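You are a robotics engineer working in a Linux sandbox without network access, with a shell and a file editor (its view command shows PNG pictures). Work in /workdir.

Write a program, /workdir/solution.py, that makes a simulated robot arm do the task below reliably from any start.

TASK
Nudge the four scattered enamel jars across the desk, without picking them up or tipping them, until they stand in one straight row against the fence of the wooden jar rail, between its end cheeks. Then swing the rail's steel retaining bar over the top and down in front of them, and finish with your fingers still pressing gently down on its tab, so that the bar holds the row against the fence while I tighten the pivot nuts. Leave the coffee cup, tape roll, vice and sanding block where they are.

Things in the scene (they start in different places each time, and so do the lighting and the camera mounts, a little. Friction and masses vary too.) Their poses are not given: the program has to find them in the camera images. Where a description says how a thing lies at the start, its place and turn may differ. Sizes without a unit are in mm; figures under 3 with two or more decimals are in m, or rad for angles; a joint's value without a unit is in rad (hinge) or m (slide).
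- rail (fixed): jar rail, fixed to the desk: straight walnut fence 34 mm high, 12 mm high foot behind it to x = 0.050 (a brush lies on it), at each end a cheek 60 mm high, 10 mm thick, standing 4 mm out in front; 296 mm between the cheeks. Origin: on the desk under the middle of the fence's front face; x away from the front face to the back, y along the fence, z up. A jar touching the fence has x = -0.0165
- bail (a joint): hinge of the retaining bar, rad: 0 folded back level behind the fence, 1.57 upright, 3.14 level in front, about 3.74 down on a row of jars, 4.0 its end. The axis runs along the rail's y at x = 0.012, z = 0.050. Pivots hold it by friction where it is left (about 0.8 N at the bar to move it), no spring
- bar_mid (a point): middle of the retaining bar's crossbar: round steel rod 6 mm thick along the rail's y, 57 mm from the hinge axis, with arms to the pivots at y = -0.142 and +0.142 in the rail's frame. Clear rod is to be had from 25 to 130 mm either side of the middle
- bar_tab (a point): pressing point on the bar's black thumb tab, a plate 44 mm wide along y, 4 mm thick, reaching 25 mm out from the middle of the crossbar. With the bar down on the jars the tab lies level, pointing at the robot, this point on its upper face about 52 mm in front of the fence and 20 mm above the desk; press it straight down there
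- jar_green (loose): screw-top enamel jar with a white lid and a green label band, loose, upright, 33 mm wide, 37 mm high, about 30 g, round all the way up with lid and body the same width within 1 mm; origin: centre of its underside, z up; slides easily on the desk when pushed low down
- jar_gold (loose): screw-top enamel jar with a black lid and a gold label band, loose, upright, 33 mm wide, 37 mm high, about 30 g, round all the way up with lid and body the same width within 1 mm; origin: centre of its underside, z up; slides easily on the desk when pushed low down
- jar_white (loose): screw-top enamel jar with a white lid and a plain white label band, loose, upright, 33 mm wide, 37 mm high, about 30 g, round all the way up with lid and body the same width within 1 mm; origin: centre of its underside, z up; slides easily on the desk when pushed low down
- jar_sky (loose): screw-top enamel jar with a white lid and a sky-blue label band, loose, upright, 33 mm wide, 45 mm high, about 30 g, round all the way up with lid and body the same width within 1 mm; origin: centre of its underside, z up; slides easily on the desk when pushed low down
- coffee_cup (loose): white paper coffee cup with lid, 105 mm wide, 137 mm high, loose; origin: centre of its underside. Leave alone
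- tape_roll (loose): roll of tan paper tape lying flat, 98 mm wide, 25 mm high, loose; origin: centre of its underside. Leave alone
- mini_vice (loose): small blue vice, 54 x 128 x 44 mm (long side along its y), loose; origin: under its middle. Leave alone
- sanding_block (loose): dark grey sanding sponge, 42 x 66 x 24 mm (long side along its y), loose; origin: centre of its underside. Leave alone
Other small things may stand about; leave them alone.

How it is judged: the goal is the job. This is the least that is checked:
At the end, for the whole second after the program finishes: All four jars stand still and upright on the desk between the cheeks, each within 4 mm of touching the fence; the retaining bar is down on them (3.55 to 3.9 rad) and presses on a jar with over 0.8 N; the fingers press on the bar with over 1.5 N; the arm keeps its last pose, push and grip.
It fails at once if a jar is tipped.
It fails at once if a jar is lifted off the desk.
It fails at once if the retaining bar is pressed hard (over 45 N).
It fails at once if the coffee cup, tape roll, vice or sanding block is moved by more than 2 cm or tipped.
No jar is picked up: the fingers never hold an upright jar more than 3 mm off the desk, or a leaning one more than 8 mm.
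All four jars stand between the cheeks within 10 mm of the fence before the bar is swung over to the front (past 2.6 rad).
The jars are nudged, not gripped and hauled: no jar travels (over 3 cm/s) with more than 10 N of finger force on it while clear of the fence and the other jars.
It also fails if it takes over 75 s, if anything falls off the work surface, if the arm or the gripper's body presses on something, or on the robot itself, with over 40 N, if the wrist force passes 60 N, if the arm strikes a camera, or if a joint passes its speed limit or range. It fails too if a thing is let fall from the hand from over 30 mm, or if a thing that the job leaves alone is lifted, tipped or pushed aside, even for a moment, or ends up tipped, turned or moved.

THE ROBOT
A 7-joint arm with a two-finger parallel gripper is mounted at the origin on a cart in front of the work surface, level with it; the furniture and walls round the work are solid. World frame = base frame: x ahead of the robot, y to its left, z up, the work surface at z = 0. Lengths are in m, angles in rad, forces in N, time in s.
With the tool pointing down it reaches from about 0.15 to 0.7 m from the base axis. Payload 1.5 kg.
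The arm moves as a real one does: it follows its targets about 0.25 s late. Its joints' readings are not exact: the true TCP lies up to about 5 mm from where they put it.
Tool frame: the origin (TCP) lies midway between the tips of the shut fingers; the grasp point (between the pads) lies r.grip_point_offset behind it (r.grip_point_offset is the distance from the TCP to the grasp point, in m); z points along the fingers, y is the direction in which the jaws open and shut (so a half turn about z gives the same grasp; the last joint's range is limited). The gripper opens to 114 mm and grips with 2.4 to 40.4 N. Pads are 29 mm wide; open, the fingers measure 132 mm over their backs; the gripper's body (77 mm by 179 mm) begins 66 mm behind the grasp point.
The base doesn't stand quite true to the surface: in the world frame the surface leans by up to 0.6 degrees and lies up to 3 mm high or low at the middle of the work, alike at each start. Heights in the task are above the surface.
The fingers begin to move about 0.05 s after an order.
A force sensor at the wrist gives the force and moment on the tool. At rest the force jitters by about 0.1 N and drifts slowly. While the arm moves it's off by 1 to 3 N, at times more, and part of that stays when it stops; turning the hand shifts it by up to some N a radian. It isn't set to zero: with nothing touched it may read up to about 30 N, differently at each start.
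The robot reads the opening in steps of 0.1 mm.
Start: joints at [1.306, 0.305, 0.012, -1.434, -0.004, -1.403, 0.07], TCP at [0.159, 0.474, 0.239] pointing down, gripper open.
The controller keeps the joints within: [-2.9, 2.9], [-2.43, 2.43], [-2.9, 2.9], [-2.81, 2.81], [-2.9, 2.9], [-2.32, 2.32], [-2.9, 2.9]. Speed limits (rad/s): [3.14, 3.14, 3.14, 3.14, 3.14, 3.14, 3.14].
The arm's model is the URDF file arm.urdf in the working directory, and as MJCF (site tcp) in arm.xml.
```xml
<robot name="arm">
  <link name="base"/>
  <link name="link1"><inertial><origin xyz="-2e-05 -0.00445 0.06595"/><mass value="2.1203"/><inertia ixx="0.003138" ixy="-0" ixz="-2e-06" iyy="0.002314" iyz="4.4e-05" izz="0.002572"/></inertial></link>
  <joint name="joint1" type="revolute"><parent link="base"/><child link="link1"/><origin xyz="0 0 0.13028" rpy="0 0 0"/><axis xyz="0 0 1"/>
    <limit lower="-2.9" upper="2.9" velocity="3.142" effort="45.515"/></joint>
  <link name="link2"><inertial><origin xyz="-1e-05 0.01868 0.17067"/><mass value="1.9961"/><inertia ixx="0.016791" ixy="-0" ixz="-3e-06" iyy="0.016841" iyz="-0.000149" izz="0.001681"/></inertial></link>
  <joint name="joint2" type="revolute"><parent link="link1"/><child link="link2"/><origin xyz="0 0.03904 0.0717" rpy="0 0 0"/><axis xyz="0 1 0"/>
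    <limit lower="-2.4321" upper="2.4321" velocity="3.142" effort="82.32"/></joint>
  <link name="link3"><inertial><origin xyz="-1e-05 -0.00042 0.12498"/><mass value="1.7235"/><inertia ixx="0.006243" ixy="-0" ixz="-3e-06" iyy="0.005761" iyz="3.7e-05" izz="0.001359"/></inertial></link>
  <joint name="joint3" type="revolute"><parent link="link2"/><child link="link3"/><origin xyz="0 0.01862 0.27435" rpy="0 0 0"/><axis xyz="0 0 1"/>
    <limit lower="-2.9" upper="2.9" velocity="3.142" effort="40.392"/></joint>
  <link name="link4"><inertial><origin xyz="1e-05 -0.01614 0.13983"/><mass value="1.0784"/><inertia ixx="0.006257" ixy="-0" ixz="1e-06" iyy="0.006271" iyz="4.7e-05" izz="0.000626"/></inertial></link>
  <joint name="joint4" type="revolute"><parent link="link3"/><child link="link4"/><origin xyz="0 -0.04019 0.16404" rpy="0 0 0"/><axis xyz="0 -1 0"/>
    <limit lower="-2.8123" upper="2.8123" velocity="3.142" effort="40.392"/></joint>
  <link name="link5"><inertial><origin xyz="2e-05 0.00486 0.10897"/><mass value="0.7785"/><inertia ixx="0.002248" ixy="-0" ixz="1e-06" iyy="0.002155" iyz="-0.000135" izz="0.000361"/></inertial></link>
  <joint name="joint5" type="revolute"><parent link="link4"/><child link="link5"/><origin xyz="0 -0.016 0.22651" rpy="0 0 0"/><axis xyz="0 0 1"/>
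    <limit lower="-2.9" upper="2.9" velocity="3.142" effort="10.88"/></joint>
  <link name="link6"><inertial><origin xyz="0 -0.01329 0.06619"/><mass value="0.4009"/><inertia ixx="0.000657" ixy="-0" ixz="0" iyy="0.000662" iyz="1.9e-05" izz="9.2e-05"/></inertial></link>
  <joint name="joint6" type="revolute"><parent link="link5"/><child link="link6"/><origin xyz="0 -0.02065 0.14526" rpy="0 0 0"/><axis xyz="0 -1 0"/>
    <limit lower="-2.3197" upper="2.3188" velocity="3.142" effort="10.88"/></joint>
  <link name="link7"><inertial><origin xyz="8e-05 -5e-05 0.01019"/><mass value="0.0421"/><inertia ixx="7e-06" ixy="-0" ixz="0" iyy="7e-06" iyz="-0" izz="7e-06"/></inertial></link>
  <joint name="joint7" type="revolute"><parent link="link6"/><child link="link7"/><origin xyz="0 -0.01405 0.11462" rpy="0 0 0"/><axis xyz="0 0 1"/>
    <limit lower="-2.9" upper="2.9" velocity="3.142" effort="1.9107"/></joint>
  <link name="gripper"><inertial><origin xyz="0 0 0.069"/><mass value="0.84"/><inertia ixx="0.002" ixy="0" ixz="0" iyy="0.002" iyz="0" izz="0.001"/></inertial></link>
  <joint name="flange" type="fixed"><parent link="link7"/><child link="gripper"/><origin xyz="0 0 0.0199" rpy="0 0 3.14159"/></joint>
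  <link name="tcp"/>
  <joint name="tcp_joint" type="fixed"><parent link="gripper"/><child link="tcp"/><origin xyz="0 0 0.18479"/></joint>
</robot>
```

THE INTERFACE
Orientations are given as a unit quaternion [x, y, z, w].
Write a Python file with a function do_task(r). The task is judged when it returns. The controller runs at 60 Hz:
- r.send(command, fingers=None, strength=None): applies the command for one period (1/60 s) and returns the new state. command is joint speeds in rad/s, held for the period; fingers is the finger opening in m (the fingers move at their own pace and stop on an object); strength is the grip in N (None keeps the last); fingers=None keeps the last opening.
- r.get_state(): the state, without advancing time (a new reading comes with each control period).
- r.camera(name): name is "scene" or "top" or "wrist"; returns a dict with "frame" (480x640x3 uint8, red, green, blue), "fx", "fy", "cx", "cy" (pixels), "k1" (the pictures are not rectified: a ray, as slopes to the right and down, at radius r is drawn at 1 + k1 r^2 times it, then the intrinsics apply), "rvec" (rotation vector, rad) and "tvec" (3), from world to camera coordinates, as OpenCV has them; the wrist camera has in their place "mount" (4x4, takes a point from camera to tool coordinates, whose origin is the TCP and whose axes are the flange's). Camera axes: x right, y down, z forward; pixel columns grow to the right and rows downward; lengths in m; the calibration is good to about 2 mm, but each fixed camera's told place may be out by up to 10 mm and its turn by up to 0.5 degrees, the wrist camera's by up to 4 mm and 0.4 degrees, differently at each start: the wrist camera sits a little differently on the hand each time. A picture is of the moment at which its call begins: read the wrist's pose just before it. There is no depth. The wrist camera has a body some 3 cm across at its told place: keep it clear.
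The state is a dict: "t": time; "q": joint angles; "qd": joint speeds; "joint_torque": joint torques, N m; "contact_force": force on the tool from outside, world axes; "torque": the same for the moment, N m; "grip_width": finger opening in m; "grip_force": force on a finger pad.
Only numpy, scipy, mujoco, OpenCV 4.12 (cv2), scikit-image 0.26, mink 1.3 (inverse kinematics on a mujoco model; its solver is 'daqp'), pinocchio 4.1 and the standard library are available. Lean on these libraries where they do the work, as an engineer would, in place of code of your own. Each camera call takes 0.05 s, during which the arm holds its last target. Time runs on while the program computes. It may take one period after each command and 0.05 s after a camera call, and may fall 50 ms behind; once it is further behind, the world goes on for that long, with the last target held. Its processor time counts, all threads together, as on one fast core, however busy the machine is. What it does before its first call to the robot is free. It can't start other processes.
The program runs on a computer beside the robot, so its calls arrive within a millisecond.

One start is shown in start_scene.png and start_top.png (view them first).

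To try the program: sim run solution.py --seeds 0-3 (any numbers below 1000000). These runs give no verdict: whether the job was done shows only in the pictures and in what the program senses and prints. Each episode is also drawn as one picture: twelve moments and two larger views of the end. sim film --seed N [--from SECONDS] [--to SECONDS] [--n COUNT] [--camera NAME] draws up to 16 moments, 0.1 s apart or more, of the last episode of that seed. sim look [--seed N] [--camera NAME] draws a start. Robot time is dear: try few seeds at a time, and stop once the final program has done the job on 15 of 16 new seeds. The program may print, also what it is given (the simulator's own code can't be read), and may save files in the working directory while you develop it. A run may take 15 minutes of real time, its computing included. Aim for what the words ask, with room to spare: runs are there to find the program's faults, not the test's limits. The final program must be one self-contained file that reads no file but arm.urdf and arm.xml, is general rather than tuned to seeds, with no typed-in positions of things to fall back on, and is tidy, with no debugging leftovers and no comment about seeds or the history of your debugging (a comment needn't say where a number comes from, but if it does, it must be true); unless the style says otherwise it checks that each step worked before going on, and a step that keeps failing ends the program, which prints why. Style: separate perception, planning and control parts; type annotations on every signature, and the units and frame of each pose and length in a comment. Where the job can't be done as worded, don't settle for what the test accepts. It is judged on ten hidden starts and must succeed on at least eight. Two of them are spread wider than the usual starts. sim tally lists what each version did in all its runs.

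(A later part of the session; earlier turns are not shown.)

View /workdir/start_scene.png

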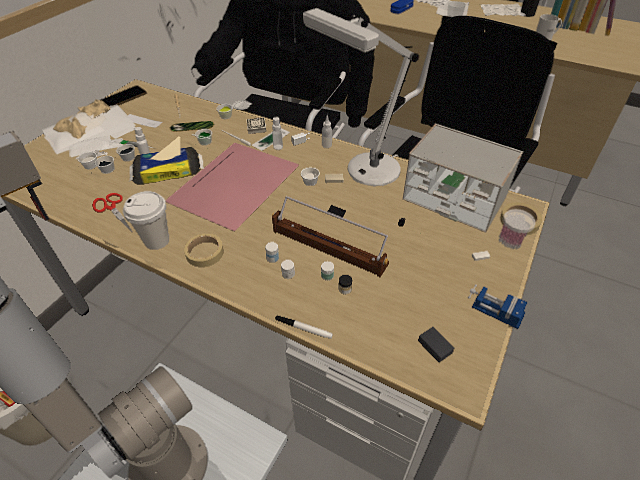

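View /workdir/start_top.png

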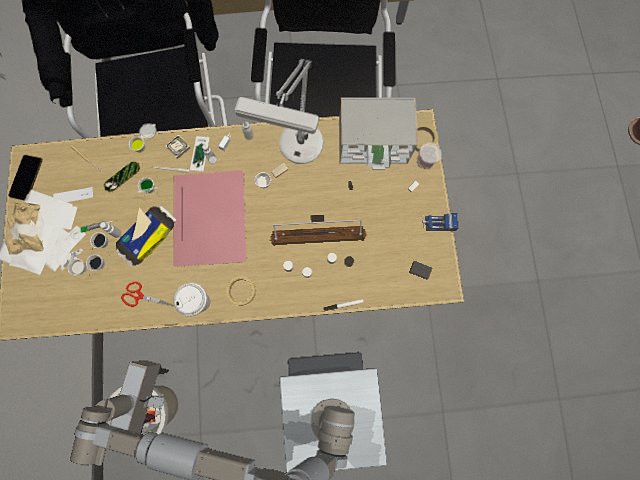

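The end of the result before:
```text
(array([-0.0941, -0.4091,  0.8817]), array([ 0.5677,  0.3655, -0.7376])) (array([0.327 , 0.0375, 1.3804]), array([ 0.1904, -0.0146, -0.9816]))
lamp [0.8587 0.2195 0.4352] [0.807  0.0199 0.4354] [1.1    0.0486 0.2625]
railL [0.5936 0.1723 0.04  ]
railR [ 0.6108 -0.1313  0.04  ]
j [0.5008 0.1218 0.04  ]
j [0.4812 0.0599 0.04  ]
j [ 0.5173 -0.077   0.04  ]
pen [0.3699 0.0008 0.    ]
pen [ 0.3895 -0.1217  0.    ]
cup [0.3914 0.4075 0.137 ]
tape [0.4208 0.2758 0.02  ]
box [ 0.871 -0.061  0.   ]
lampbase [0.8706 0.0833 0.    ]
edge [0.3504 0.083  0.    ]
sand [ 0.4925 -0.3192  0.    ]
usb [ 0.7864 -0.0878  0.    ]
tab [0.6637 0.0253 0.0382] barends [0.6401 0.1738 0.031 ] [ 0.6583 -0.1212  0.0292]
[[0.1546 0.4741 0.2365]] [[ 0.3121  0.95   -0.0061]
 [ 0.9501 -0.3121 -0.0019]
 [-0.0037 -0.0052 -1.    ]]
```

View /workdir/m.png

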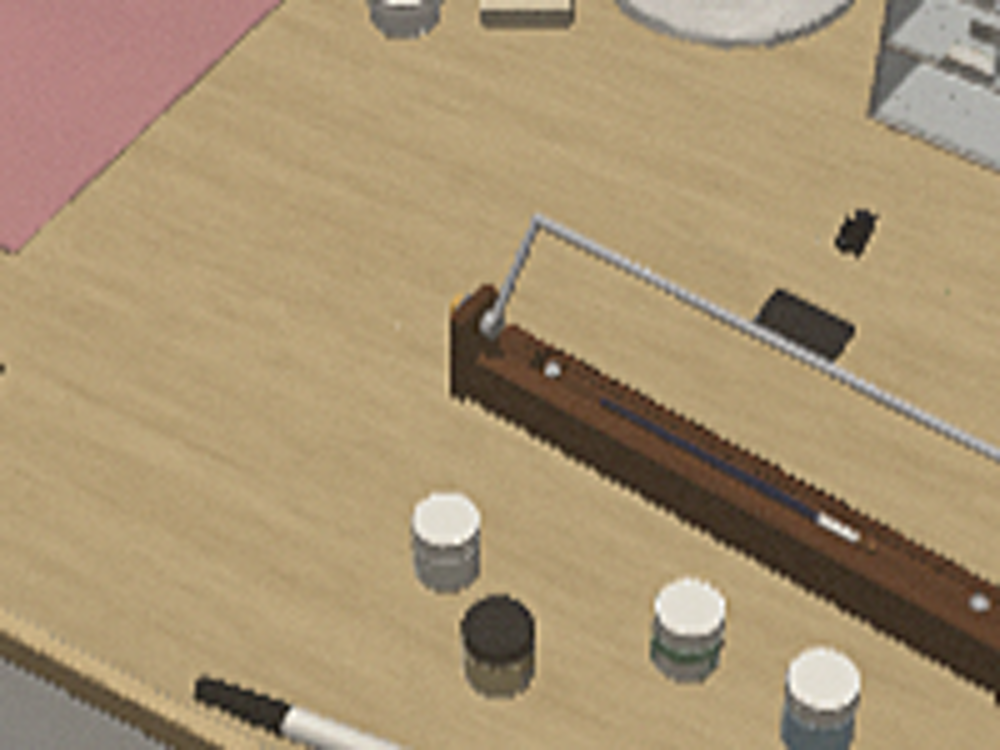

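```bash
cd /workdir; for s in $(seq 5 24); do sim look --seed $s --camera top >/dev/null; done; python -c "
import cv2,numpy as np
ims=[cv2.resize(cv2.imread(f'pics/look_{i}.png')[150:330,210:480],None,fx=1.5,fy=1.5,interpolation=cv2.INTER_CUBIC) for i in range(6,26)]
cv2.imwrite('m.png',np.vstack([np.hstack(ims[i:i+4]) for i in range(0,20,4)]))
"
```

View /workdir/m.png

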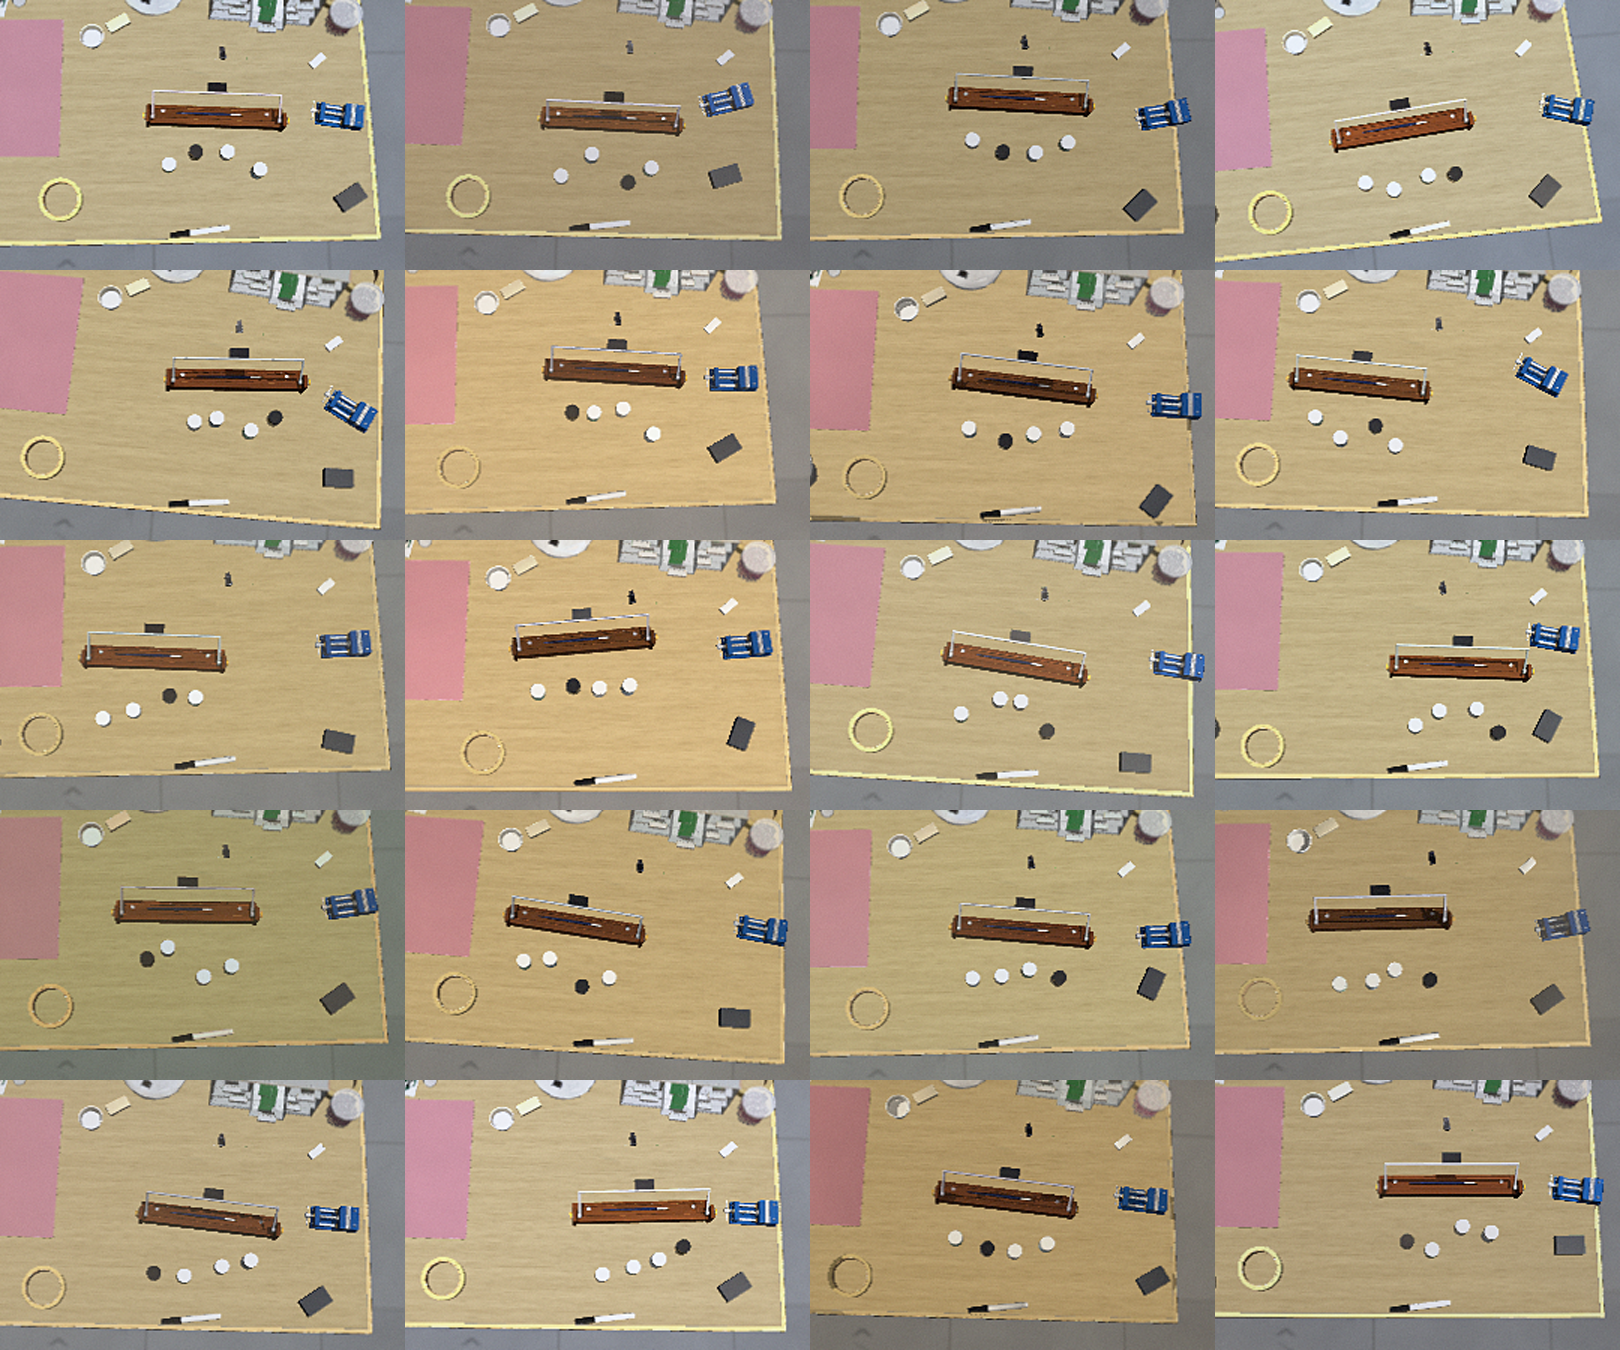

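```bash
cd /workdir; cat > probe1.py <<'E'
import pickle, numpy as np, time, mujoco, mink, cv2
from scipy.spatial.transform import Rotation as Ro, Slerp
DT=1/60
def tool(yaw,tilt):
    return Ro.from_euler('z',yaw).as_matrix()@Ro.from_euler('y',-tilt).as_matrix()@np.diag([1.,-1,-1])
class Arm:
    def __init__(s,r):
        s.m=mujoco.MjModel.from_xml_path('arm.xml'); s.d=mujoco.MjData(s.m)
        s.cfg=mink.Configuration(s.m); s.task=mink.FrameTask('tcp','site',1.,.3,lm_damping=1e-3)
        s.post=mink.PostureTask(s.m,cost=[0,0,.01,0,.01,0,0]); s.post.set_target(np.zeros(7))
        s.lim=[mink.ConfigurationLimit(s.m)]
        s.r=r; s.s=r.get_state(); s.cfg.update(np.array(s.s['q'])); s.p,s.R=s.fk(s.cfg.q); s.log=[]; s.f=None
    def fk(s,q):
        s.d.qpos[:]=q; mujoco.mj_kinematics(s.m,s.d); return s.d.site_xpos[0].copy(),s.d.site_xmat[0].reshape(3,3).copy()
    def step(s,p,R):
        s.p,s.R=p,R
        s.task.set_target(mink.SE3.from_rotation_and_translation(mink.SO3.from_matrix(R),p))
        v=mink.solve_ik(s.cfg,[s.task,s.post],DT,'daqp',1e-6,limits=s.lim)
        v=v/max(1,np.abs(v).max()/2)
        s.cfg.integrate_inplace(v,DT); s.s=s.r.send(v,fingers=s.f)
        s.log.append(np.r_[s.s['t'],p,s.fk(s.s['q'])[0],s.s['contact_force'],s.s['grip_width'],s.cfg.q,s.s['q']])
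    def move(s,p,R,T):
        p0=s.p; sl=Slerp([0,1],Ro.from_matrix([s.R,R])); n=int(T*60)
        for i in range(1,n+1):
            u=i/n;u=u**3*(10-15*u+6*u*u); s.step(p0+u*(np.array(p)-p0),sl(u).as_matrix())
    def wait(s,T):
        for i in range(int(T*60)): s.step(s.p,s.R)
def do_task(r):
    a=Arm(r); out={}
    def snap(n,cams=('wrist',)):
        for c in cams:
            st=r.get_state(); d=r.camera(c); d['pose']=a.fk(st['q']); d['w']=st['grip_width']; out[n+'_'+c]=d
    snap('start',('top','scene','wrist'))
    a.move([.42,.2,.24],tool(.3,.1),1.6)
    a.move([.5,-.03,.14],tool(0,.29),1.5); a.wait(.6); snap('a',('wrist','scene'))
    a.f=0.0
    a.move([.5,.05,.14],tool(0,.29),1); a.wait(.6); snap('b',('wrist','scene'))
    a.f=0.02
    a.move([.56,-.03,.11],tool(0,.29),1); a.wait(.6); snap('c')
    a.f=0.0
    a.move([.41,-.19,.11],tool(0,.29),1.2); 
    a.move([.41,-.19,.02],tool(0,.29),1.); a.wait(.6); snap('d',('wrist','scene'))
    f0=a.s['contact_force'][2]
    for i in range(300):
        a.step(a.p-[0,0,.01*DT],a.R)
        if a.s['contact_force'][2]-f0>4: break
    a.wait(1.0); snap('e',('wrist','scene'))
    a.move(a.p+[0,0,.03],a.R,.6); a.wait(.5)
    # close-up for the scene camera
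    a.move([.25,-.2,.45],tool(-.9,1.2),3); a.wait(.6); snap('f',('scene','top'))
    a.move([.25,-.2,.45],tool(-.9,1.2)@Ro.from_euler('z',1.57).as_matrix(),1.5); a.wait(.6); snap('g',('scene','top'))
    out['log']=np.array(a.log)
    pickle.dump(out,open('data/p1.pkl','wb'))
E
sim run probe1.py --seeds 0; ls pics | tail -3
python -c "
import pickle,cv2,numpy as np
d=pickle.load(open('data/p1.pkl','rb'))
f=lambda n:d[n]['frame'][...,::-1]
cv2.imwrite('m.png',np.vstack([np.hstack([f('a_wrist'),f('b_wrist')]),np.hstack([f('c_wrist'),f('e_wrist')]),np.hstack([f('f_scene'),f('g_scene')])]))
np.set_printoptions(precision=4,suppress=True,linewidth=200)
L=d['log']
print(L[:800:10,:11])
"
```

View /workdir/m.png

```text
seed 0: ran (21.38 s)
  peaks (forces smoothed over 0.04 s; joint_speed as a share of its limit): {'wrist_N': 17.06, 'joint_speed': 0.58}
seed 0 drawn, picture: /workdir/pics/film_2_0.png
1 run
look_7.png
look_8.png
look_9.png
[[  0.1667   0.1546   0.4741   0.2365   0.1545   0.4741   0.2364   4.0222   8.5917 -14.0612   0.1142]
 [  0.3333   0.158    0.4706   0.2365   0.1554   0.4734   0.2366   3.8835   8.4081 -14.0702   0.1142]
 [  0.5      0.1741   0.454    0.2367   0.1592   0.472    0.2384   3.8343   9.036  -13.8893   0.1142]
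 [  0.6667   0.2063   0.4207   0.2372   0.1728   0.4594   0.2393   3.6995   9.3379 -13.8452   0.1142]
 [  0.8333   0.2516   0.374    0.2378   0.2004   0.4321   0.2398   2.8041   8.3995 -13.9408   0.1142]
 [  1.       0.3028   0.321    0.2384   0.2411   0.3919   0.2407   4.6115   8.9328 -14.8449   0.1142]
 [  1.1667   0.3515   0.2708   0.2391   0.2884   0.3414   0.2414   5.3944   8.046  -14.8855   0.1142]
 [  1.3333   0.3895   0.2315   0.2396   0.3363   0.2913   0.242    3.9502   8.3014 -14.4833   0.1142]
 [  1.5      0.4121   0.2082   0.2399   0.377    0.2438   0.2426   6.2943   8.1691 -14.0472   0.1142]
 [  1.6667   0.4197   0.2004   0.24     0.4014   0.2131   0.2428   6.0108   7.0419 -13.9449   0.1142]
 [  1.8333   0.4201   0.1996   0.2398   0.4152   0.1986   0.2432   5.6929   7.4982 -14.0005   0.1142]
 [  2.       0.4228   0.1918   0.2365   0.4204   0.1968   0.2424   5.6278   7.3286 -14.0785   0.1142]
 [  2.1667   0.4308   0.169    0.2265   0.4251   0.195    0.2407   5.4734   7.8819 -13.824    0.1142]
 [  2.3333   0.4439   0.1314   0.2102   0.4317   0.1758   0.2302   5.6563   8.9145 -13.8182   0.1142]
 [  2.5      0.46     0.085    0.19     0.4434   0.1437   0.2164   4.972    7.8208 -14.114    0.1142]
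 [  2.6667   0.4761   0.0386   0.1698   0.4584   0.102    0.1986   5.6066   7.7492 -14.3842   0.1142]
 [  2.8333   0.4892   0.001    0.1535   0.4741   0.0564   0.1816   5.7724   8.0955 -13.9155   0.1142]
 [  3.       0.4972  -0.0218   0.1435   0.4869   0.0126   0.1648   4.9772   5.4773 -13.4726   0.1142]
 [  3.1667   0.4999  -0.0296   0.1402   0.4952  -0.0165   0.1528   5.3637   6.8355 -14.3925   0.1142]
 [  3.3333   0.5     -0.03     0.14     0.4994  -0.0302   0.1462   5.6737   6.6762 -14.0831   0.1142]
 [  3.5      0.5     -0.03     0.14     0.5016  -0.0295   0.1434   5.6198   7.2921 -13.8328   0.1142]
 [  3.6667   0.5     -0.03     0.14     0.5019  -0.0304   0.1425   5.4068   7.0588 -13.8767   0.1142]
 [  3.8333   0.5     -0.03     0.14     0.5018  -0.0333   0.1422   5.5592   6.8224 -13.6239   0.1142]
 [  4.1      0.5     -0.0279   0.14     0.5017  -0.0338   0.1421   5.4754   7.1757 -13.6854   0.1073]
 [  4.2667   0.5     -0.0151   0.14     0.5016  -0.0322   0.142    5.7172   6.5867 -13.6474   0.089 ]
 [  4.4333   0.5      0.0075   0.14     0.5018  -0.0223   0.1417   5.2436   6.9235 -13.7278   0.0702]
 [  4.6      0.5      0.0312   0.14     0.5021  -0.0032   0.1419   5.8781   7.2608 -13.7507   0.0514]
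 [  4.7667   0.5      0.0463   0.14     0.5022   0.019    0.142    4.9674   6.3815 -13.4673   0.0325]
 [  4.9333   0.5      0.05     0.14     0.5012   0.0386   0.1411   6.04     8.3851 -13.6508   0.0137]
 [  5.1      0.5      0.05     0.14     0.5005   0.0444   0.1407   5.1088   7.2459 -14.0571   0.0008]
 [  5.2667   0.5      0.05     0.14     0.5015   0.0459   0.1415   5.6421   6.8025 -13.5954   0.0005]
 [  5.4333   0.5      0.05     0.14     0.502    0.0463   0.1419   5.5078   7.096  -13.7865   0.0005]
 [  5.7      0.5001   0.0499   0.14     0.5023   0.0466   0.1421   5.4307   7.0541 -13.767    0.0005]
 [  5.8667   0.5043   0.0443   0.1379   0.5025   0.0467   0.1421   5.5466   6.9816 -13.6056   0.0145]
 [  6.0333   0.5173   0.0269   0.1313   0.5057   0.0425   0.1404   5.4234   7.6667 -13.4867   0.0198]
 [  6.2      0.5356   0.0025   0.1222   0.5159   0.0286   0.1354   5.2766   7.3612 -13.3303   0.02  ]
 [  6.3667   0.5515  -0.0187   0.1143   0.5313   0.0078   0.1278   5.1912   6.8505 -13.8461   0.02  ]
 [  6.5333   0.5592  -0.0289   0.1104   0.5464  -0.0147   0.12     4.8686   6.5354 -13.6677   0.02  ]
 [  6.7      0.56    -0.03     0.11     0.556   -0.0287   0.1148   6.4403   7.0543 -13.5636   0.02  ]
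 [  6.8667   0.56    -0.03     0.11     0.5601  -0.0322   0.1129   5.5107   7.2701 -13.5573   0.02  ]
 [  7.0333   0.56    -0.03     0.11     0.5613  -0.0329   0.1124   5.5576   6.9134 -13.7806   0.02  ]
 [  7.2      0.56    -0.03     0.11     0.5617  -0.0332   0.1123   5.4227   7.3565 -13.7139   0.02  ]
 [  7.4167   0.5588  -0.0313   0.11     0.5618  -0.0335   0.1122   5.3985   7.2278 -13.8077   0.0162]
 [  7.5833   0.5466  -0.0443   0.11     0.5621  -0.0345   0.1122   6.043    7.3953 -13.5748   0.0015]
 [  7.75     0.5187  -0.074    0.11     0.5525  -0.0428   0.1108   5.4777   7.6346 -13.4256   0.0005]
 [  7.9167   0.4811  -0.1142   0.11     0.5301  -0.0684   0.1113   5.6253   9.0401 -12.8905   0.0005]
 [  8.0833   0.4446  -0.1531   0.11     0.4978  -0.1047   0.1118   5.6825   7.8395 -13.3346   0.0005]
 [  8.25     0.4197  -0.1797   0.11     0.4623  -0.1446   0.1119   5.7577   6.6694 -13.7914   0.0005]
 [  8.4167   0.4105  -0.1895   0.11     0.4328  -0.1762   0.112    4.6831   6.5915 -13.3105   0.0005]
 [  8.5833   0.41    -0.19     0.1095   0.4171  -0.1914   0.1119   5.2474   6.6953 -14.2066   0.0005]
 [  8.75     0.41    -0.19     0.1007   0.4121  -0.1939   0.111    5.854    7.2146 -13.4447   0.0005]
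 [  8.9167   0.41    -0.19     0.0788   0.4124  -0.1929   0.1062   5.2922   6.9297 -12.7342   0.0005]
 [  9.0833   0.41    -0.19     0.0512   0.4131  -0.1908   0.0885   4.8173   6.7532 -12.9865   0.0005]
 [  9.25     0.41    -0.19     0.0293   0.413   -0.1913   0.0644   5.6612   7.05   -13.5515   0.0005]
 [  9.4167   0.41    -0.19     0.0205   0.4121  -0.1927   0.0421   5.5822   7.008  -13.5239   0.0005]
 [  9.5833   0.41    -0.19     0.02     0.4117  -0.1928   0.0289   5.6163   7.1117 -13.8129   0.0005]
 [  9.75     0.41    -0.19     0.02     0.4113  -0.1933   0.0238   5.5072   6.8377 -13.7686   0.0005]
 [  9.9167   0.41    -0.19     0.02     0.4112  -0.1935   0.0223   5.5309   7.1222 -13.519    0.0005]
 [ 10.0833   0.41    -0.19     0.02     0.4111  -0.1936   0.0217   5.5176   7.179  -13.5609   0.0005]
 [ 10.35     0.41    -0.19     0.0185   0.411   -0.1936   0.0214   5.5535   6.9226 -13.5203   0.0005]
 [ 10.5167   0.41    -0.19     0.0168   0.4109  -0.1936   0.0203   5.5203   7.2079 -13.6172   0.0005]
 [ 10.6833   0.41    -0.19     0.0152   0.4109  -0.1936   0.0189   5.7951   7.0787 -13.3469   0.0005]
 [ 10.85     0.41    -0.19     0.0135   0.4109  -0.1936   0.0172   5.3903   7.0746 -13.6117   0.0005]
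 [ 11.0167   0.41    -0.19     0.0118   0.4109  -0.1936   0.0156   5.6759   7.051  -13.7412   0.0005]
 [ 11.1833   0.41    -0.19     0.0102   0.411   -0.1936   0.0139   5.337    7.1697 -13.983    0.0005]
 [ 11.35     0.41    -0.19     0.0085   0.411   -0.1936   0.0123   5.2109   7.1408 -13.7452   0.0005]
 [ 11.5167   0.41    -0.19     0.0068   0.411   -0.1936   0.0106   5.4671   7.1147 -13.8479   0.0005]
 [ 11.6833   0.41    -0.19     0.0052   0.411   -0.1936   0.0089   5.5893   6.9964 -13.3853   0.0005]
 [ 11.85     0.41    -0.19     0.0035   0.411   -0.1936   0.0072   5.5255   6.9455 -13.6101   0.0005]
 [ 12.0167   0.41    -0.19     0.0022   0.4111  -0.1937   0.0061   3.5323   8.009   -6.8035   0.0005]
 [ 12.1833   0.41    -0.19     0.0022   0.4111  -0.1937   0.0059   1.0165   9.7011   0.5232   0.0005]
 [ 12.35     0.41    -0.19     0.0022   0.4111  -0.1937   0.0059   0.4069  10.1651   2.239    0.0005]
 [ 12.5167   0.41    -0.19     0.0022   0.4111  -0.1937   0.0059   0.7188  10.021    1.5409   0.0005]
 [ 12.6833   0.41    -0.19     0.0022   0.4111  -0.1937   0.0059   0.6763  10.0303   1.7363   0.0005]
 [ 12.85     0.41    -0.19     0.0022   0.4111  -0.1937   0.0059   0.6411  10.1022   1.848    0.0005]
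 [ 13.1167   0.41    -0.19     0.0022   0.4111  -0.1937   0.0059   0.7705  10.0645   1.8316   0.0005]
 [ 13.2833   0.41    -0.19     0.0085   0.4111  -0.1937   0.0059   0.7005  10.0001   1.8729   0.0005]
 [ 13.45     0.41    -0.19     0.0232   0.4096  -0.193    0.0065   5.0458   6.5704 -13.5034   0.0005]
 [ 13.6167   0.41    -0.19     0.0318   0.4087  -0.1928   0.0165   5.2782   7.3067 -14.3543   0.0005]
 [ 13.7833   0.41    -0.19     0.0322   0.4102  -0.1935   0.0275   5.5129   7.0944 -13.1848   0.0005]]
```

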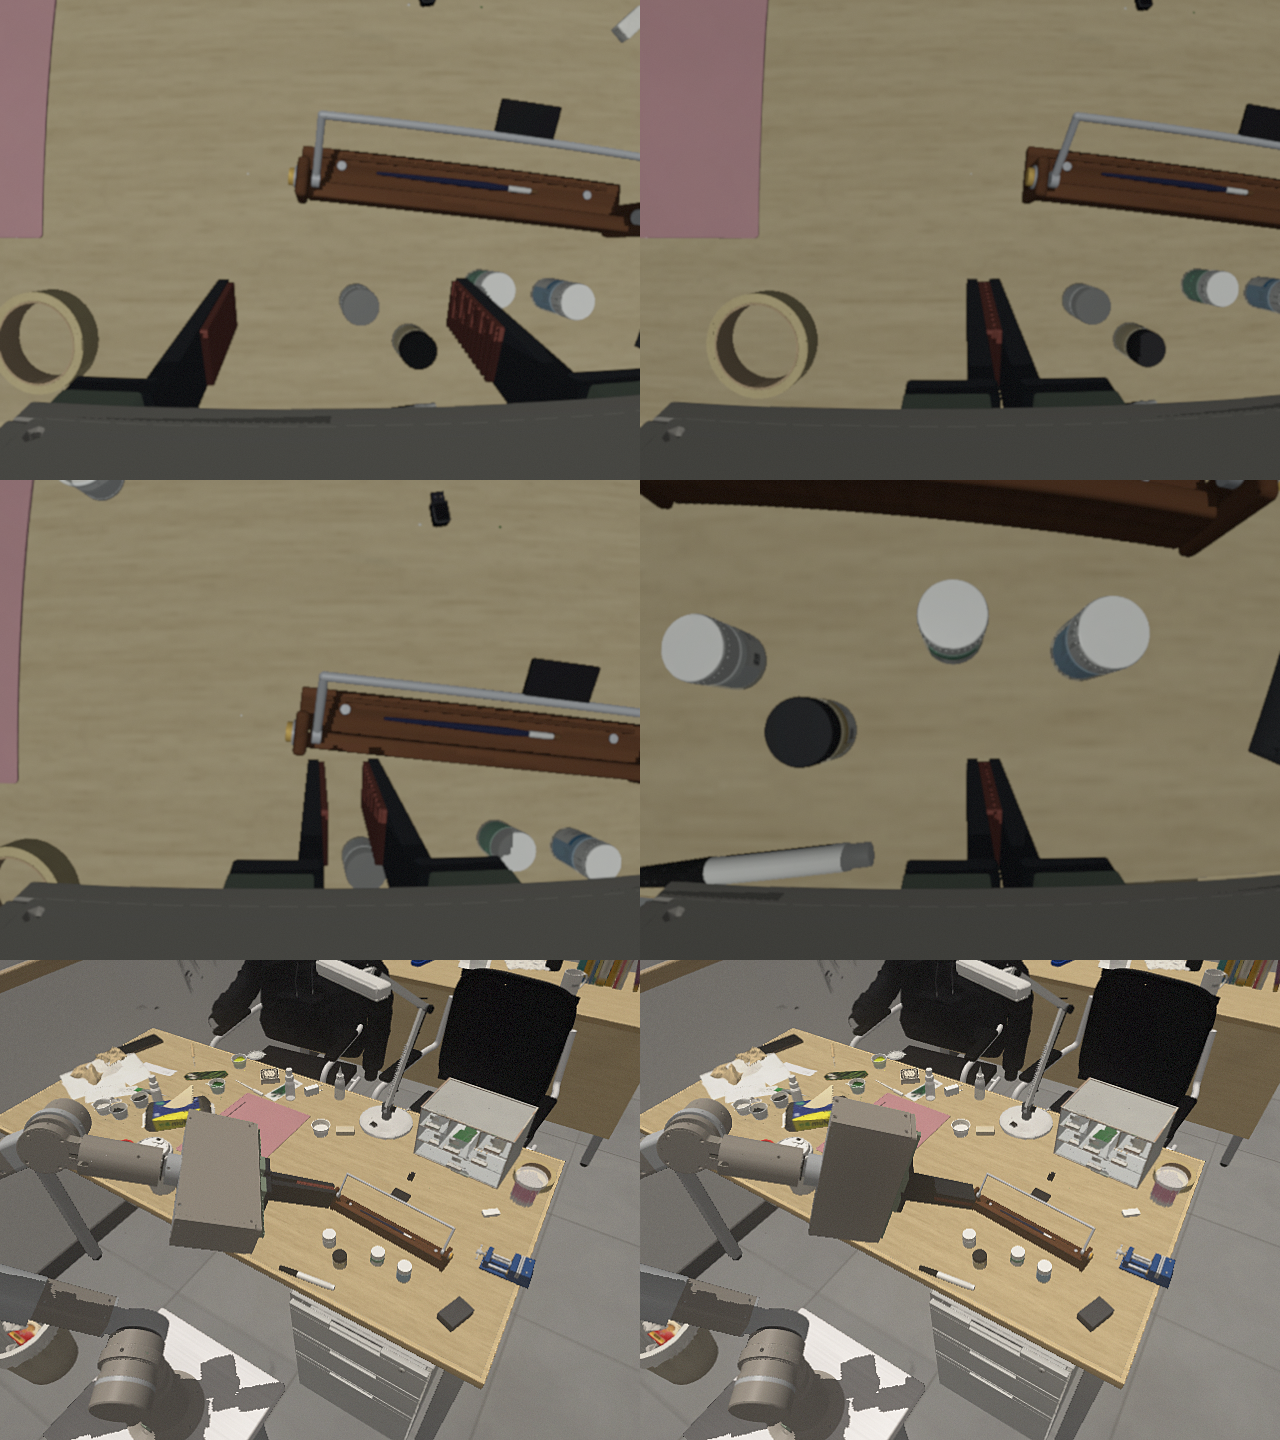

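```bash
cd /workdir; python -c "
import pickle,cv2,numpy as np
d=pickle.load(open('data/p1.pkl','rb'))
f=lambda n:d[n]['frame'][...,::-1]
z=lambda im,k:cv2.resize(np.clip((im/255.)**.6*255,0,255).astype('uint8'),None,fx=k,fy=k,interpolation=cv2.INTER_CUBIC)
cv2.imwrite('m.png',np.vstack([np.hstack([z(f('f_scene')[190:270,240:360],6),z(f('g_scene')[190:270,240:360],6)]),np.hstack([z(f('c_wrist')[265:405,280:460],4),z(f('a_wrist')[265:405,410:590],4)])]))
np.set_printoptions(precision=2,suppress=True,linewidth=200)
L=d['log']
for l in L[::15]: print(round(l[0],2),(l[18:25]-l[11:18])*1000, l[7:10])
"
```

View /workdir/m.png

```text
0.17 [-9.46 -1.87 12.86 -2.08 -3.49  0.23  3.47] [  4.02   8.59 -14.06]
0.42 [14.84 14.18  4.77 19.94 -1.94 -9.17 -8.27] [  3.99   8.48 -14.47]
0.67 [ 89.2   54.69   1.26  77.43   3.62 -30.4  -38.26] [  3.7    9.34 -13.85]
0.92 [176.58  65.12  -0.49  86.59   6.74 -39.69 -47.19] [  3.91   8.27 -15.37]
1.17 [213.65  26.03  -2.8   38.41   2.29 -39.96 -33.2 ] [  5.39   8.05 -14.89]
1.42 [154.59 -10.9   -6.59  -5.03  -3.55 -26.35 -22.26] [  5.17   7.7  -15.08]
1.67 [ 57.34 -17.12  -9.43 -12.58  -5.02 -14.7   -2.62] [  6.01   7.04 -13.94]
1.92 [ 11.68  -5.11  -8.11   4.57  -4.3  -11.55   4.05] [  5.96   7.37 -13.92]
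2.17 [ 54.32  11.84   0.86  54.59   0.71 -54.73  17.05] [  5.47   7.88 -13.82]
2.42 [ 116.18   14.43    1.22   89.24    1.04 -116.99   44.79] [  5.59   8.17 -13.71]
2.67 [ 147.14  -10.43   -0.13   79.89  -10.37 -143.61   64.91] [  5.61   7.75 -14.38]
2.92 [ 112.39  -30.99   -3.52   44.28  -21.01 -112.15   56.96] [  6.57   7.36 -14.12]
3.17 [ 43.26 -17.96  -9.3   17.87 -15.4  -48.75  26.42] [  5.36   6.84 -14.39]
3.42 [  4.78  -4.    -3.68   7.53  -7.12 -10.7    6.07] [  5.13   6.73 -13.68]
3.67 [ 1.68 -0.77 -0.17  5.46 -5.13 -3.02  1.74] [  5.41   7.06 -13.88]
4.02 [-4.23 -0.05 -1.39  5.05 -4.51 -1.69  0.84] [  5.32   7.32 -13.64]
4.27 [-38.52   1.01   0.84   7.31   7.88  -2.83 -37.26] [  5.72   6.59 -13.65]
4.52 [-83.25  -0.99   6.15   5.81  22.86  -1.98 -87.45] [  5.59   6.9  -14.05]
4.77 [-68.36  -5.12   5.73   0.65  18.21   0.78 -72.1 ] [  4.97   6.38 -13.47]
5.02 [-16.61  -1.9    0.24  -0.4    1.78  -0.07 -18.83] [  5.57   7.   -13.85]
5.27 [-4.28 -0.34 -2.65  2.92 -3.7  -1.13 -1.75] [  5.64   6.8  -13.6 ]
5.52 [-2.9  -0.08 -2.9   4.43 -4.53 -1.48  0.98] [  5.42   6.93 -13.65]
5.87 [ 14.18  -9.37  -3.99  -1.35 -10.66  -5.88  20.45] [  5.55   6.98 -13.61]
6.12 [ 68.77 -44.77 -10.64 -28.07 -29.67 -17.    79.34] [  5.1    7.48 -13.54]
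6.37 [ 78.32 -57.11 -14.51 -43.18 -31.59 -13.07  88.53] [  5.19   6.85 -13.85]
6.62 [ 27.17 -24.98 -11.48 -17.95 -16.53  -5.13  37.93] [  5.34   6.53 -13.72]
6.87 [ 2.3  -4.32 -3.69  0.91 -6.63 -2.25  7.51] [  5.51   7.27 -13.56]
7.12 [-0.98 -0.87 -2.7   4.32 -4.9  -1.72  2.2 ] [  5.36   7.28 -13.64]
7.42 [ 1.31  2.08 -3.19  8.06 -5.49 -2.54  4.61] [  5.4    7.23 -13.81]
7.67 [ 59.29  42.87 -10.65  62.3  -21.16 -15.64  60.63] [  5.39   8.2  -14.19]
7.92 [144.04  75.97 -20.44 101.65 -55.94 -17.37 162.42] [  5.63   9.04 -12.89]
8.17 [164.02  58.65 -15.34  74.34 -69.64   2.1  194.67] [  4.47   7.16 -13.33]
8.42 [ 77.22  22.48 -13.17  30.14 -38.3    7.26 101.74] [  4.68   6.59 -13.31]
8.67 [ 11.58   0.62  -9.85  15.2  -12.92  -7.83  22.94] [  5.24   6.69 -13.95]
8.92 [ 13.57 -39.58 -17.28  39.78 -13.9  -69.85  17.68] [  5.29   6.93 -12.73]
9.17 [  31.68  -63.13  -35.5    50.31  -10.98 -106.15   16.74] [  5.76   6.95 -13.71]
9.42 [ 18.3  -38.   -25.1   28.26  -2.61 -61.09   4.72] [  5.58   7.01 -13.52]
9.67 [  2.15  -8.15  -6.62   9.39  -3.13 -13.21   1.69] [  5.49   6.71 -13.46]
9.92 [-1.47 -1.52 -3.2   5.71 -4.29 -3.18  1.39] [  5.53   7.12 -13.52]
10.27 [-1.47 -1.47 -3.5   5.71 -4.51 -3.65  1.48] [  5.51   7.12 -13.58]
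10.52 [ 0.1  -4.07 -5.55  7.23 -3.9  -7.88  1.32] [  5.52   7.21 -13.62]
10.77 [ 0.41 -4.57 -5.97  7.46 -3.69 -8.7   1.  ] [  5.3    7.1  -13.39]
11.02 [ 0.47 -4.68 -6.04  7.5  -3.57 -8.81  0.6 ] [  5.68   7.05 -13.74]
11.27 [ 0.46 -4.72 -6.08  7.49 -3.45 -8.82  0.09] [  5.24   7.09 -13.65]
11.52 [ 0.49 -4.78 -6.1   7.46 -3.33 -8.82  0.53] [  5.47   7.11 -13.85]
11.77 [ 0.47 -4.83 -6.13  7.41 -3.18 -8.87  0.57] [  5.53   6.93 -13.62]
12.02 [ 0.25 -5.18 -6.05  7.73 -3.02 -9.45  4.14] [ 3.53  8.01 -6.8 ]
12.27 [-1.45 -5.03 -4.1   6.85 -3.83 -7.9   5.15] [0.47 9.87 1.71]
12.52 [ 2.37 -5.06 -7.43  6.58 -4.15 -6.71  5.32] [ 0.72 10.02  1.54]
12.77 [ 2.38 -5.04 -7.49  6.54 -4.15 -6.62  5.34] [ 0.7  10.09  1.88]
13.12 [ 2.39 -4.94 -7.45  6.5  -4.16 -6.51  5.32] [ 0.77 10.06  1.83]
13.37 [-11.18  22.28  10.04  -7.42 -10.82  34.25   7.18] [ 3.02  8.69 -2.16]
13.62 [-19.7   31.11  18.54 -14.19 -10.31  41.67   4.37] [  5.28   7.31 -14.35]
13.87 [-5.9   6.2   1.91  0.87 -5.95  7.5   2.32] [  5.18   7.24 -13.39]
14.12 [-2.58  0.96 -2.03  4.12 -4.87 -0.25  1.67] [  5.52   7.15 -13.61]
14.37 [-2.38  3.16 -2.17  6.45 -5.1  -2.22  0.34] [  5.36   7.22 -13.7 ]
14.62 [-5.89 27.56  3.53 23.79 -8.48 -9.46 -9.79] [  5.75   6.79 -13.85]
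14.87 [-21.04  72.14  21.42  42.7   -8.65 -17.62 -32.7 ] [  5.34   6.71 -14.55]
15.12 [ -60.96  122.54   55.22   57.75   32.06  -21.47 -100.54] [  5.63   7.39 -13.6 ]
15.37 [ -39.38  176.1     9.48   70.64  137.93   -9.88 -232.78] [  6.     6.23 -13.81]
15.62 [  87.53  207.92 -113.34   56.69   90.62   28.65 -204.81] [  6.83   5.95 -12.72]
15.87 [ 121.27  193.17 -112.11   15.99   11.72   49.27 -123.8 ] [  5.95   7.13 -13.68]
16.12 [116.79 144.64 -77.13 -20.52 -23.19  45.68 -69.44] [  5.85   6.35 -12.28]
16.37 [101.93  94.39 -45.77 -37.92 -28.67  29.9  -38.03] [  4.89   5.26 -12.81]
16.62 [ 75.95  50.7  -26.   -34.37 -21.92  14.43 -20.89] [  4.42   6.06 -13.07]
16.87 [ 42.03  22.56  -9.43 -18.49 -14.06   5.35 -10.12] [  4.81   6.06 -12.24]
17.12 [ 9.98  7.73 -3.61 -2.74 -7.79  0.33 -2.6 ] [  4.6    6.74 -11.97]
17.37 [-2.1   1.62 -2.85  3.47 -5.08 -1.4   0.71] [  4.58   6.31 -12.71]
17.62 [-1.12  0.36 -2.76  4.63 -4.68 -1.63  1.3 ] [  4.46   6.41 -12.98]
17.97 [-0.4   0.07 -2.7   4.87 -4.59 -1.66 -0.98] [  4.53   6.64 -12.51]
18.22 [ -1.87   0.13  -2.69   4.91  -4.77  -1.59 -99.36] [  4.2    6.01 -12.64]
18.47 [  -2.2     0.13   -2.7     4.86   -4.96   -1.68 -303.54] [  4.45   6.4  -13.01]
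18.72 [  -2.3     0.11   -2.69    4.87   -4.98   -1.62 -433.77] [  4.04   6.19 -12.57]
18.97 [  -2.41    0.13   -2.69    4.89   -4.69   -1.64 -396.92] [  3.15   6.02 -13.52]
19.22 [  -2.53    0.08   -2.69    4.91   -4.49   -1.62 -218.23] [  2.52   5.92 -12.74]
19.47 [ -2.56   0.07  -2.68   4.88  -4.43  -1.68 -56.27] [  2.59   5.74 -13.83]
19.72 [-2.53  0.05 -2.67  4.91 -4.43 -1.65 -9.44] [  2.67   5.77 -13.61]
19.97 [-2.56  0.08 -2.68  4.88 -4.45 -1.64 -0.77] [  2.86   5.7  -13.67]
```

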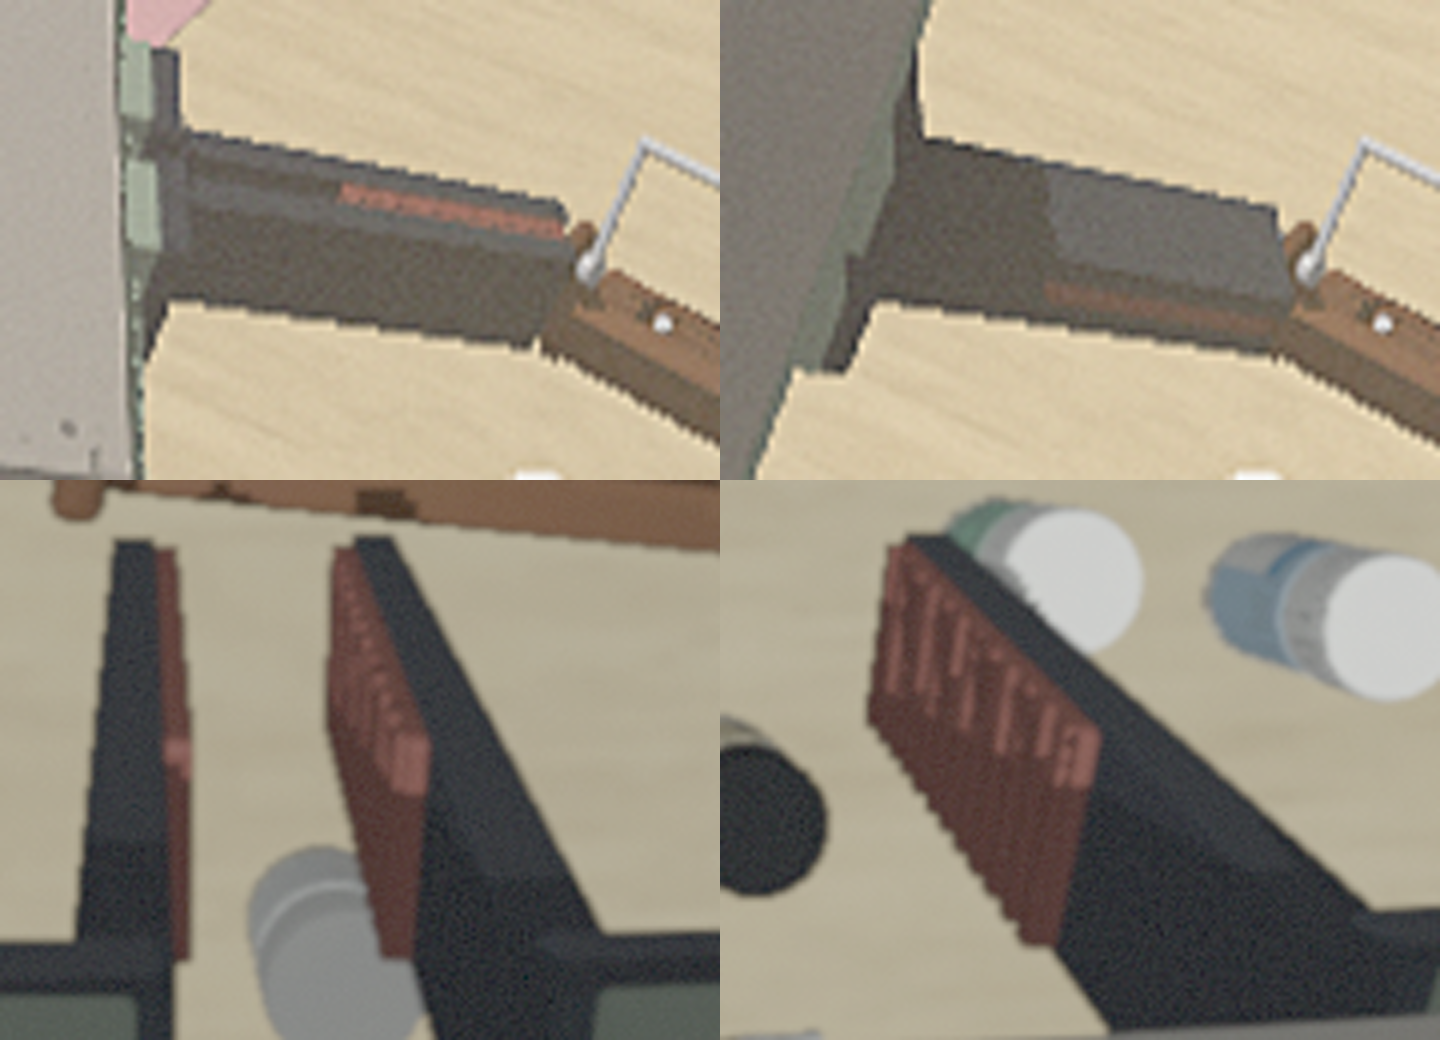

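```bash
cd /workdir; cat > probe2.py <<'E'
exec(open('probe1.py').read().split('def do_task')[0])
def coarse(c):
    R=cv2.Rodrigues(np.array(c['rvec']))[0]
    X,Y=np.meshgrid(np.arange(.3,.85,.002),np.arange(-.45,.45,.002),indexing='ij')
    P=np.stack([X,Y,X*0+.025],-1)@R.T+c['tvec']; s=P[...,:2]/P[...,2:]; s=s*(1+c['k1']*(s**2).sum(-1,keepdims=True))
    im=cv2.remap(c['frame'],(s[...,0]*c['fx']+c['cx']).astype('f4'),(s[...,1]*c['fy']+c['cy']).astype('f4'),1).astype('f4')+4
    L=np.log(im); L-=np.median(L.reshape(-1,3),0)
    m=((L[...,0]-L[...,1]>.15)&(L[...,1]<-.4)).astype('u1'); m=cv2.morphologyEx(m,cv2.MORPH_CLOSE,np.ones((5,5)))
    n,l,st,_=cv2.connectedComponentsWithStats(m); k=1+st[1:,4].argmax(); p=np.c_[X[l==k],Y[l==k]]
    w,v=np.linalg.eigh(np.cov(p.T)); x=v[:,0]*np.sign(v[0,0]); return p.mean(0)-.022*x,np.arctan2(x[1],x[0])
def do_task(r):
    a=Arm(r); out={}
    def snap(n,cams=('wrist',)):
        for c in cams:
            st=r.get_state(); d=r.camera(c); d['pose']=a.fk(st['q']); d['w']=st['grip_width']; out[n+'_'+c]=d
    snap('start',('top',))
    qs=[r.send(np.zeros(7))['q'] for i in range(50)]
    print(np.round((np.array(qs)[::7]-qs[-1])*1000,1), qs[-1])
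    a.cfg.update(np.array(qs[-1])); a.p,a.R=a.fk(qs[-1])
    o,yaw=coarse(out['start_top']); print(o,yaw)
    W=lambda x,y,z:np.r_[o+np.array([[np.cos(yaw),-np.sin(yaw)],[np.sin(yaw),np.cos(yaw)]])@[x,y],z]
    a.move(W(-.19,-.015,.23),tool(yaw,.29),2.4); a.wait(.6); snap('a')
    a.f=.018
    a.move(W(-.06,-.015,.11),tool(yaw,.22),1.1); a.wait(.5); snap('b')
    pickle.dump((out,o,yaw),open('data/p2_%d.pkl'%int(out['start_top']['fx']*1000%100000),'wb'))
E
sim run probe2.py --seeds 6,10,14,16,17,20 | cut -c1-200 | head -60;  ls data
```

```text
seed 6: ran (6.88 s)
  peaks (forces smoothed over 0.04 s; joint_speed as a share of its limit): {'wrist_N': 0.69, 'joint_speed': 0.46}
  printed:
    [[-0.3  0.  -0.   0.  -0.   0.   0. ]
     [ 0.   0.   0.  -0.   0.1 -0.  -0. ]
     [ 0.   0.   0.1 -0.   0.2 -0.  -0. ]
     [ 0.   0.   0.1  0.   0.1  0.   0. ]
     [ 0.   0.   0.   0.   0.1 -0.   0. ]
     [-0.  -0.   0.   0.   0.  -0.  -0. ]
     [-0.   0.  -0.   0.   0.  -0.   0. ]
     [ 0.   0.   0.   0.   0.   0.   0. ]] [ 1.30792957e+00  3.04901504e-01  1.44912390e-02 -1.43874972e+00
      1.08332660e-03 -1.40127343e+00  6.82396011e-02]
    [ 0.58200695 -0.09122438] -0.027278133155476055
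seed 10: ran (6.88 s)
  peaks (forces smoothed over 0.04 s; joint_speed as a share of its limit): {'wrist_N': 0.76, 'joint_speed': 0.47}
  printed:
    [[-0.3  0.  -0.  -0.  -0.1  0.  -0. ]
     [ 0.1 -0.   0.1 -0.1  0.1  0.  -0. ]
     [ 0.  -0.   0.1 -0.   0.1 -0.  -0. ]
     [ 0.   0.   0.1 -0.   0.1  0.   0. ]
     [ 0.   0.   0.1 -0.   0.1  0.   0. ]
     [ 0.   0.   0.  -0.   0.  -0.  -0. ]
     [-0.  -0.   0.  -0.  -0.   0.  -0. ]
     [ 0.   0.   0.   0.   0.   0.   0. ]] [ 1.30792153e+00  3.04904515e-01  1.44876193e-02 -1.43872009e+00
      1.12216806e-03 -1.40128014e+00  6.82258778e-02]
    [ 0.6242     -0.11703786] -0.09983524600445724
seed 14: ran (6.88 s)
  peaks (forces smoothed over 0.04 s; joint_speed as a share of its limit): {'wrist_N': 0.87, 'joint_speed': 0.42}
  printed:
    [[-0.3 -0.   0.   0.  -0.1  0.   0. ]
     [ 0.   0.   0.1  0.   0.1 -0.  -0. ]
     [ 0.   0.   0.1 -0.   0.1 -0.  -0. ]
     [ 0.  -0.   0.1 -0.   0.1  0.   0. ]
     [ 0.   0.   0.  -0.   0.1  0.   0. ]
     [ 0.  -0.   0.  -0.   0.   0.   0. ]
     [ 0.   0.   0.  -0.  -0.   0.   0. ]
     [ 0.   0.   0.   0.   0.   0.   0. ]] [ 1.30791117e+00  3.04908028e-01  1.44691679e-02 -1.43874447e+00
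      1.10633126e-03 -1.40128743e+00  6.82212623e-02]
    [ 0.64415563 -0.01524802] 0.09289490165124063
seed 16: ran (6.88 s)
  peaks (forces smoothed over 0.04 s; joint_speed as a share of its limit): {'wrist_N': 1.05, 'joint_speed': 0.57}
  printed:
    [[-0.3  0.  -0.  -0.  -0.1  0.1 -0. ]
     [ 0.   0.   0.   0.   0.1  0.  -0. ]
     [ 0.1  0.   0.1  0.   0.1  0.  -0. ]
     [ 0.  -0.   0.   0.   0.1  0.1  0. ]
     [-0.  -0.  -0.  -0.   0.1  0.   0. ]
     [-0.   0.  -0.  -0.1  0.   0.   0. ]
     [-0.  -0.  -0.  -0.  -0.   0.   0. ]
     [ 0.   0.   0.   0.   0.   0.   0. ]] [ 1.30793115e+00  3.04895260e-01  1.45073569e-02 -1.43873207e+00
      1.10350764e-03 -1.40131770e+00  6.82276388e-02]
    [ 0.55938786 -0.17801805] -0.03510856833119146
seed 17: ran (6.88 s)
  peaks (forces smoothed over 0.04 s; joint_speed as a share of its limit): {'wrist_N': 0.8, 'joint_speed': 0.41}
  printed:
    [[-0.3  0.  -0.  -0.  -0.   0.1 -0.1]
     [ 0.   0.   0.1  0.   0.1  0.  -0. ]
     [ 0.   0.   0.1 -0.   0.2  0.  -0.1]
     [ 0.   0.   0.1  0.   0.1  0.1 -0. ]
     [-0.   0.  -0.  -0.   0.1  0.  -0. ]
p0.pkl
p1.pkl
p2_14834.pkl
```

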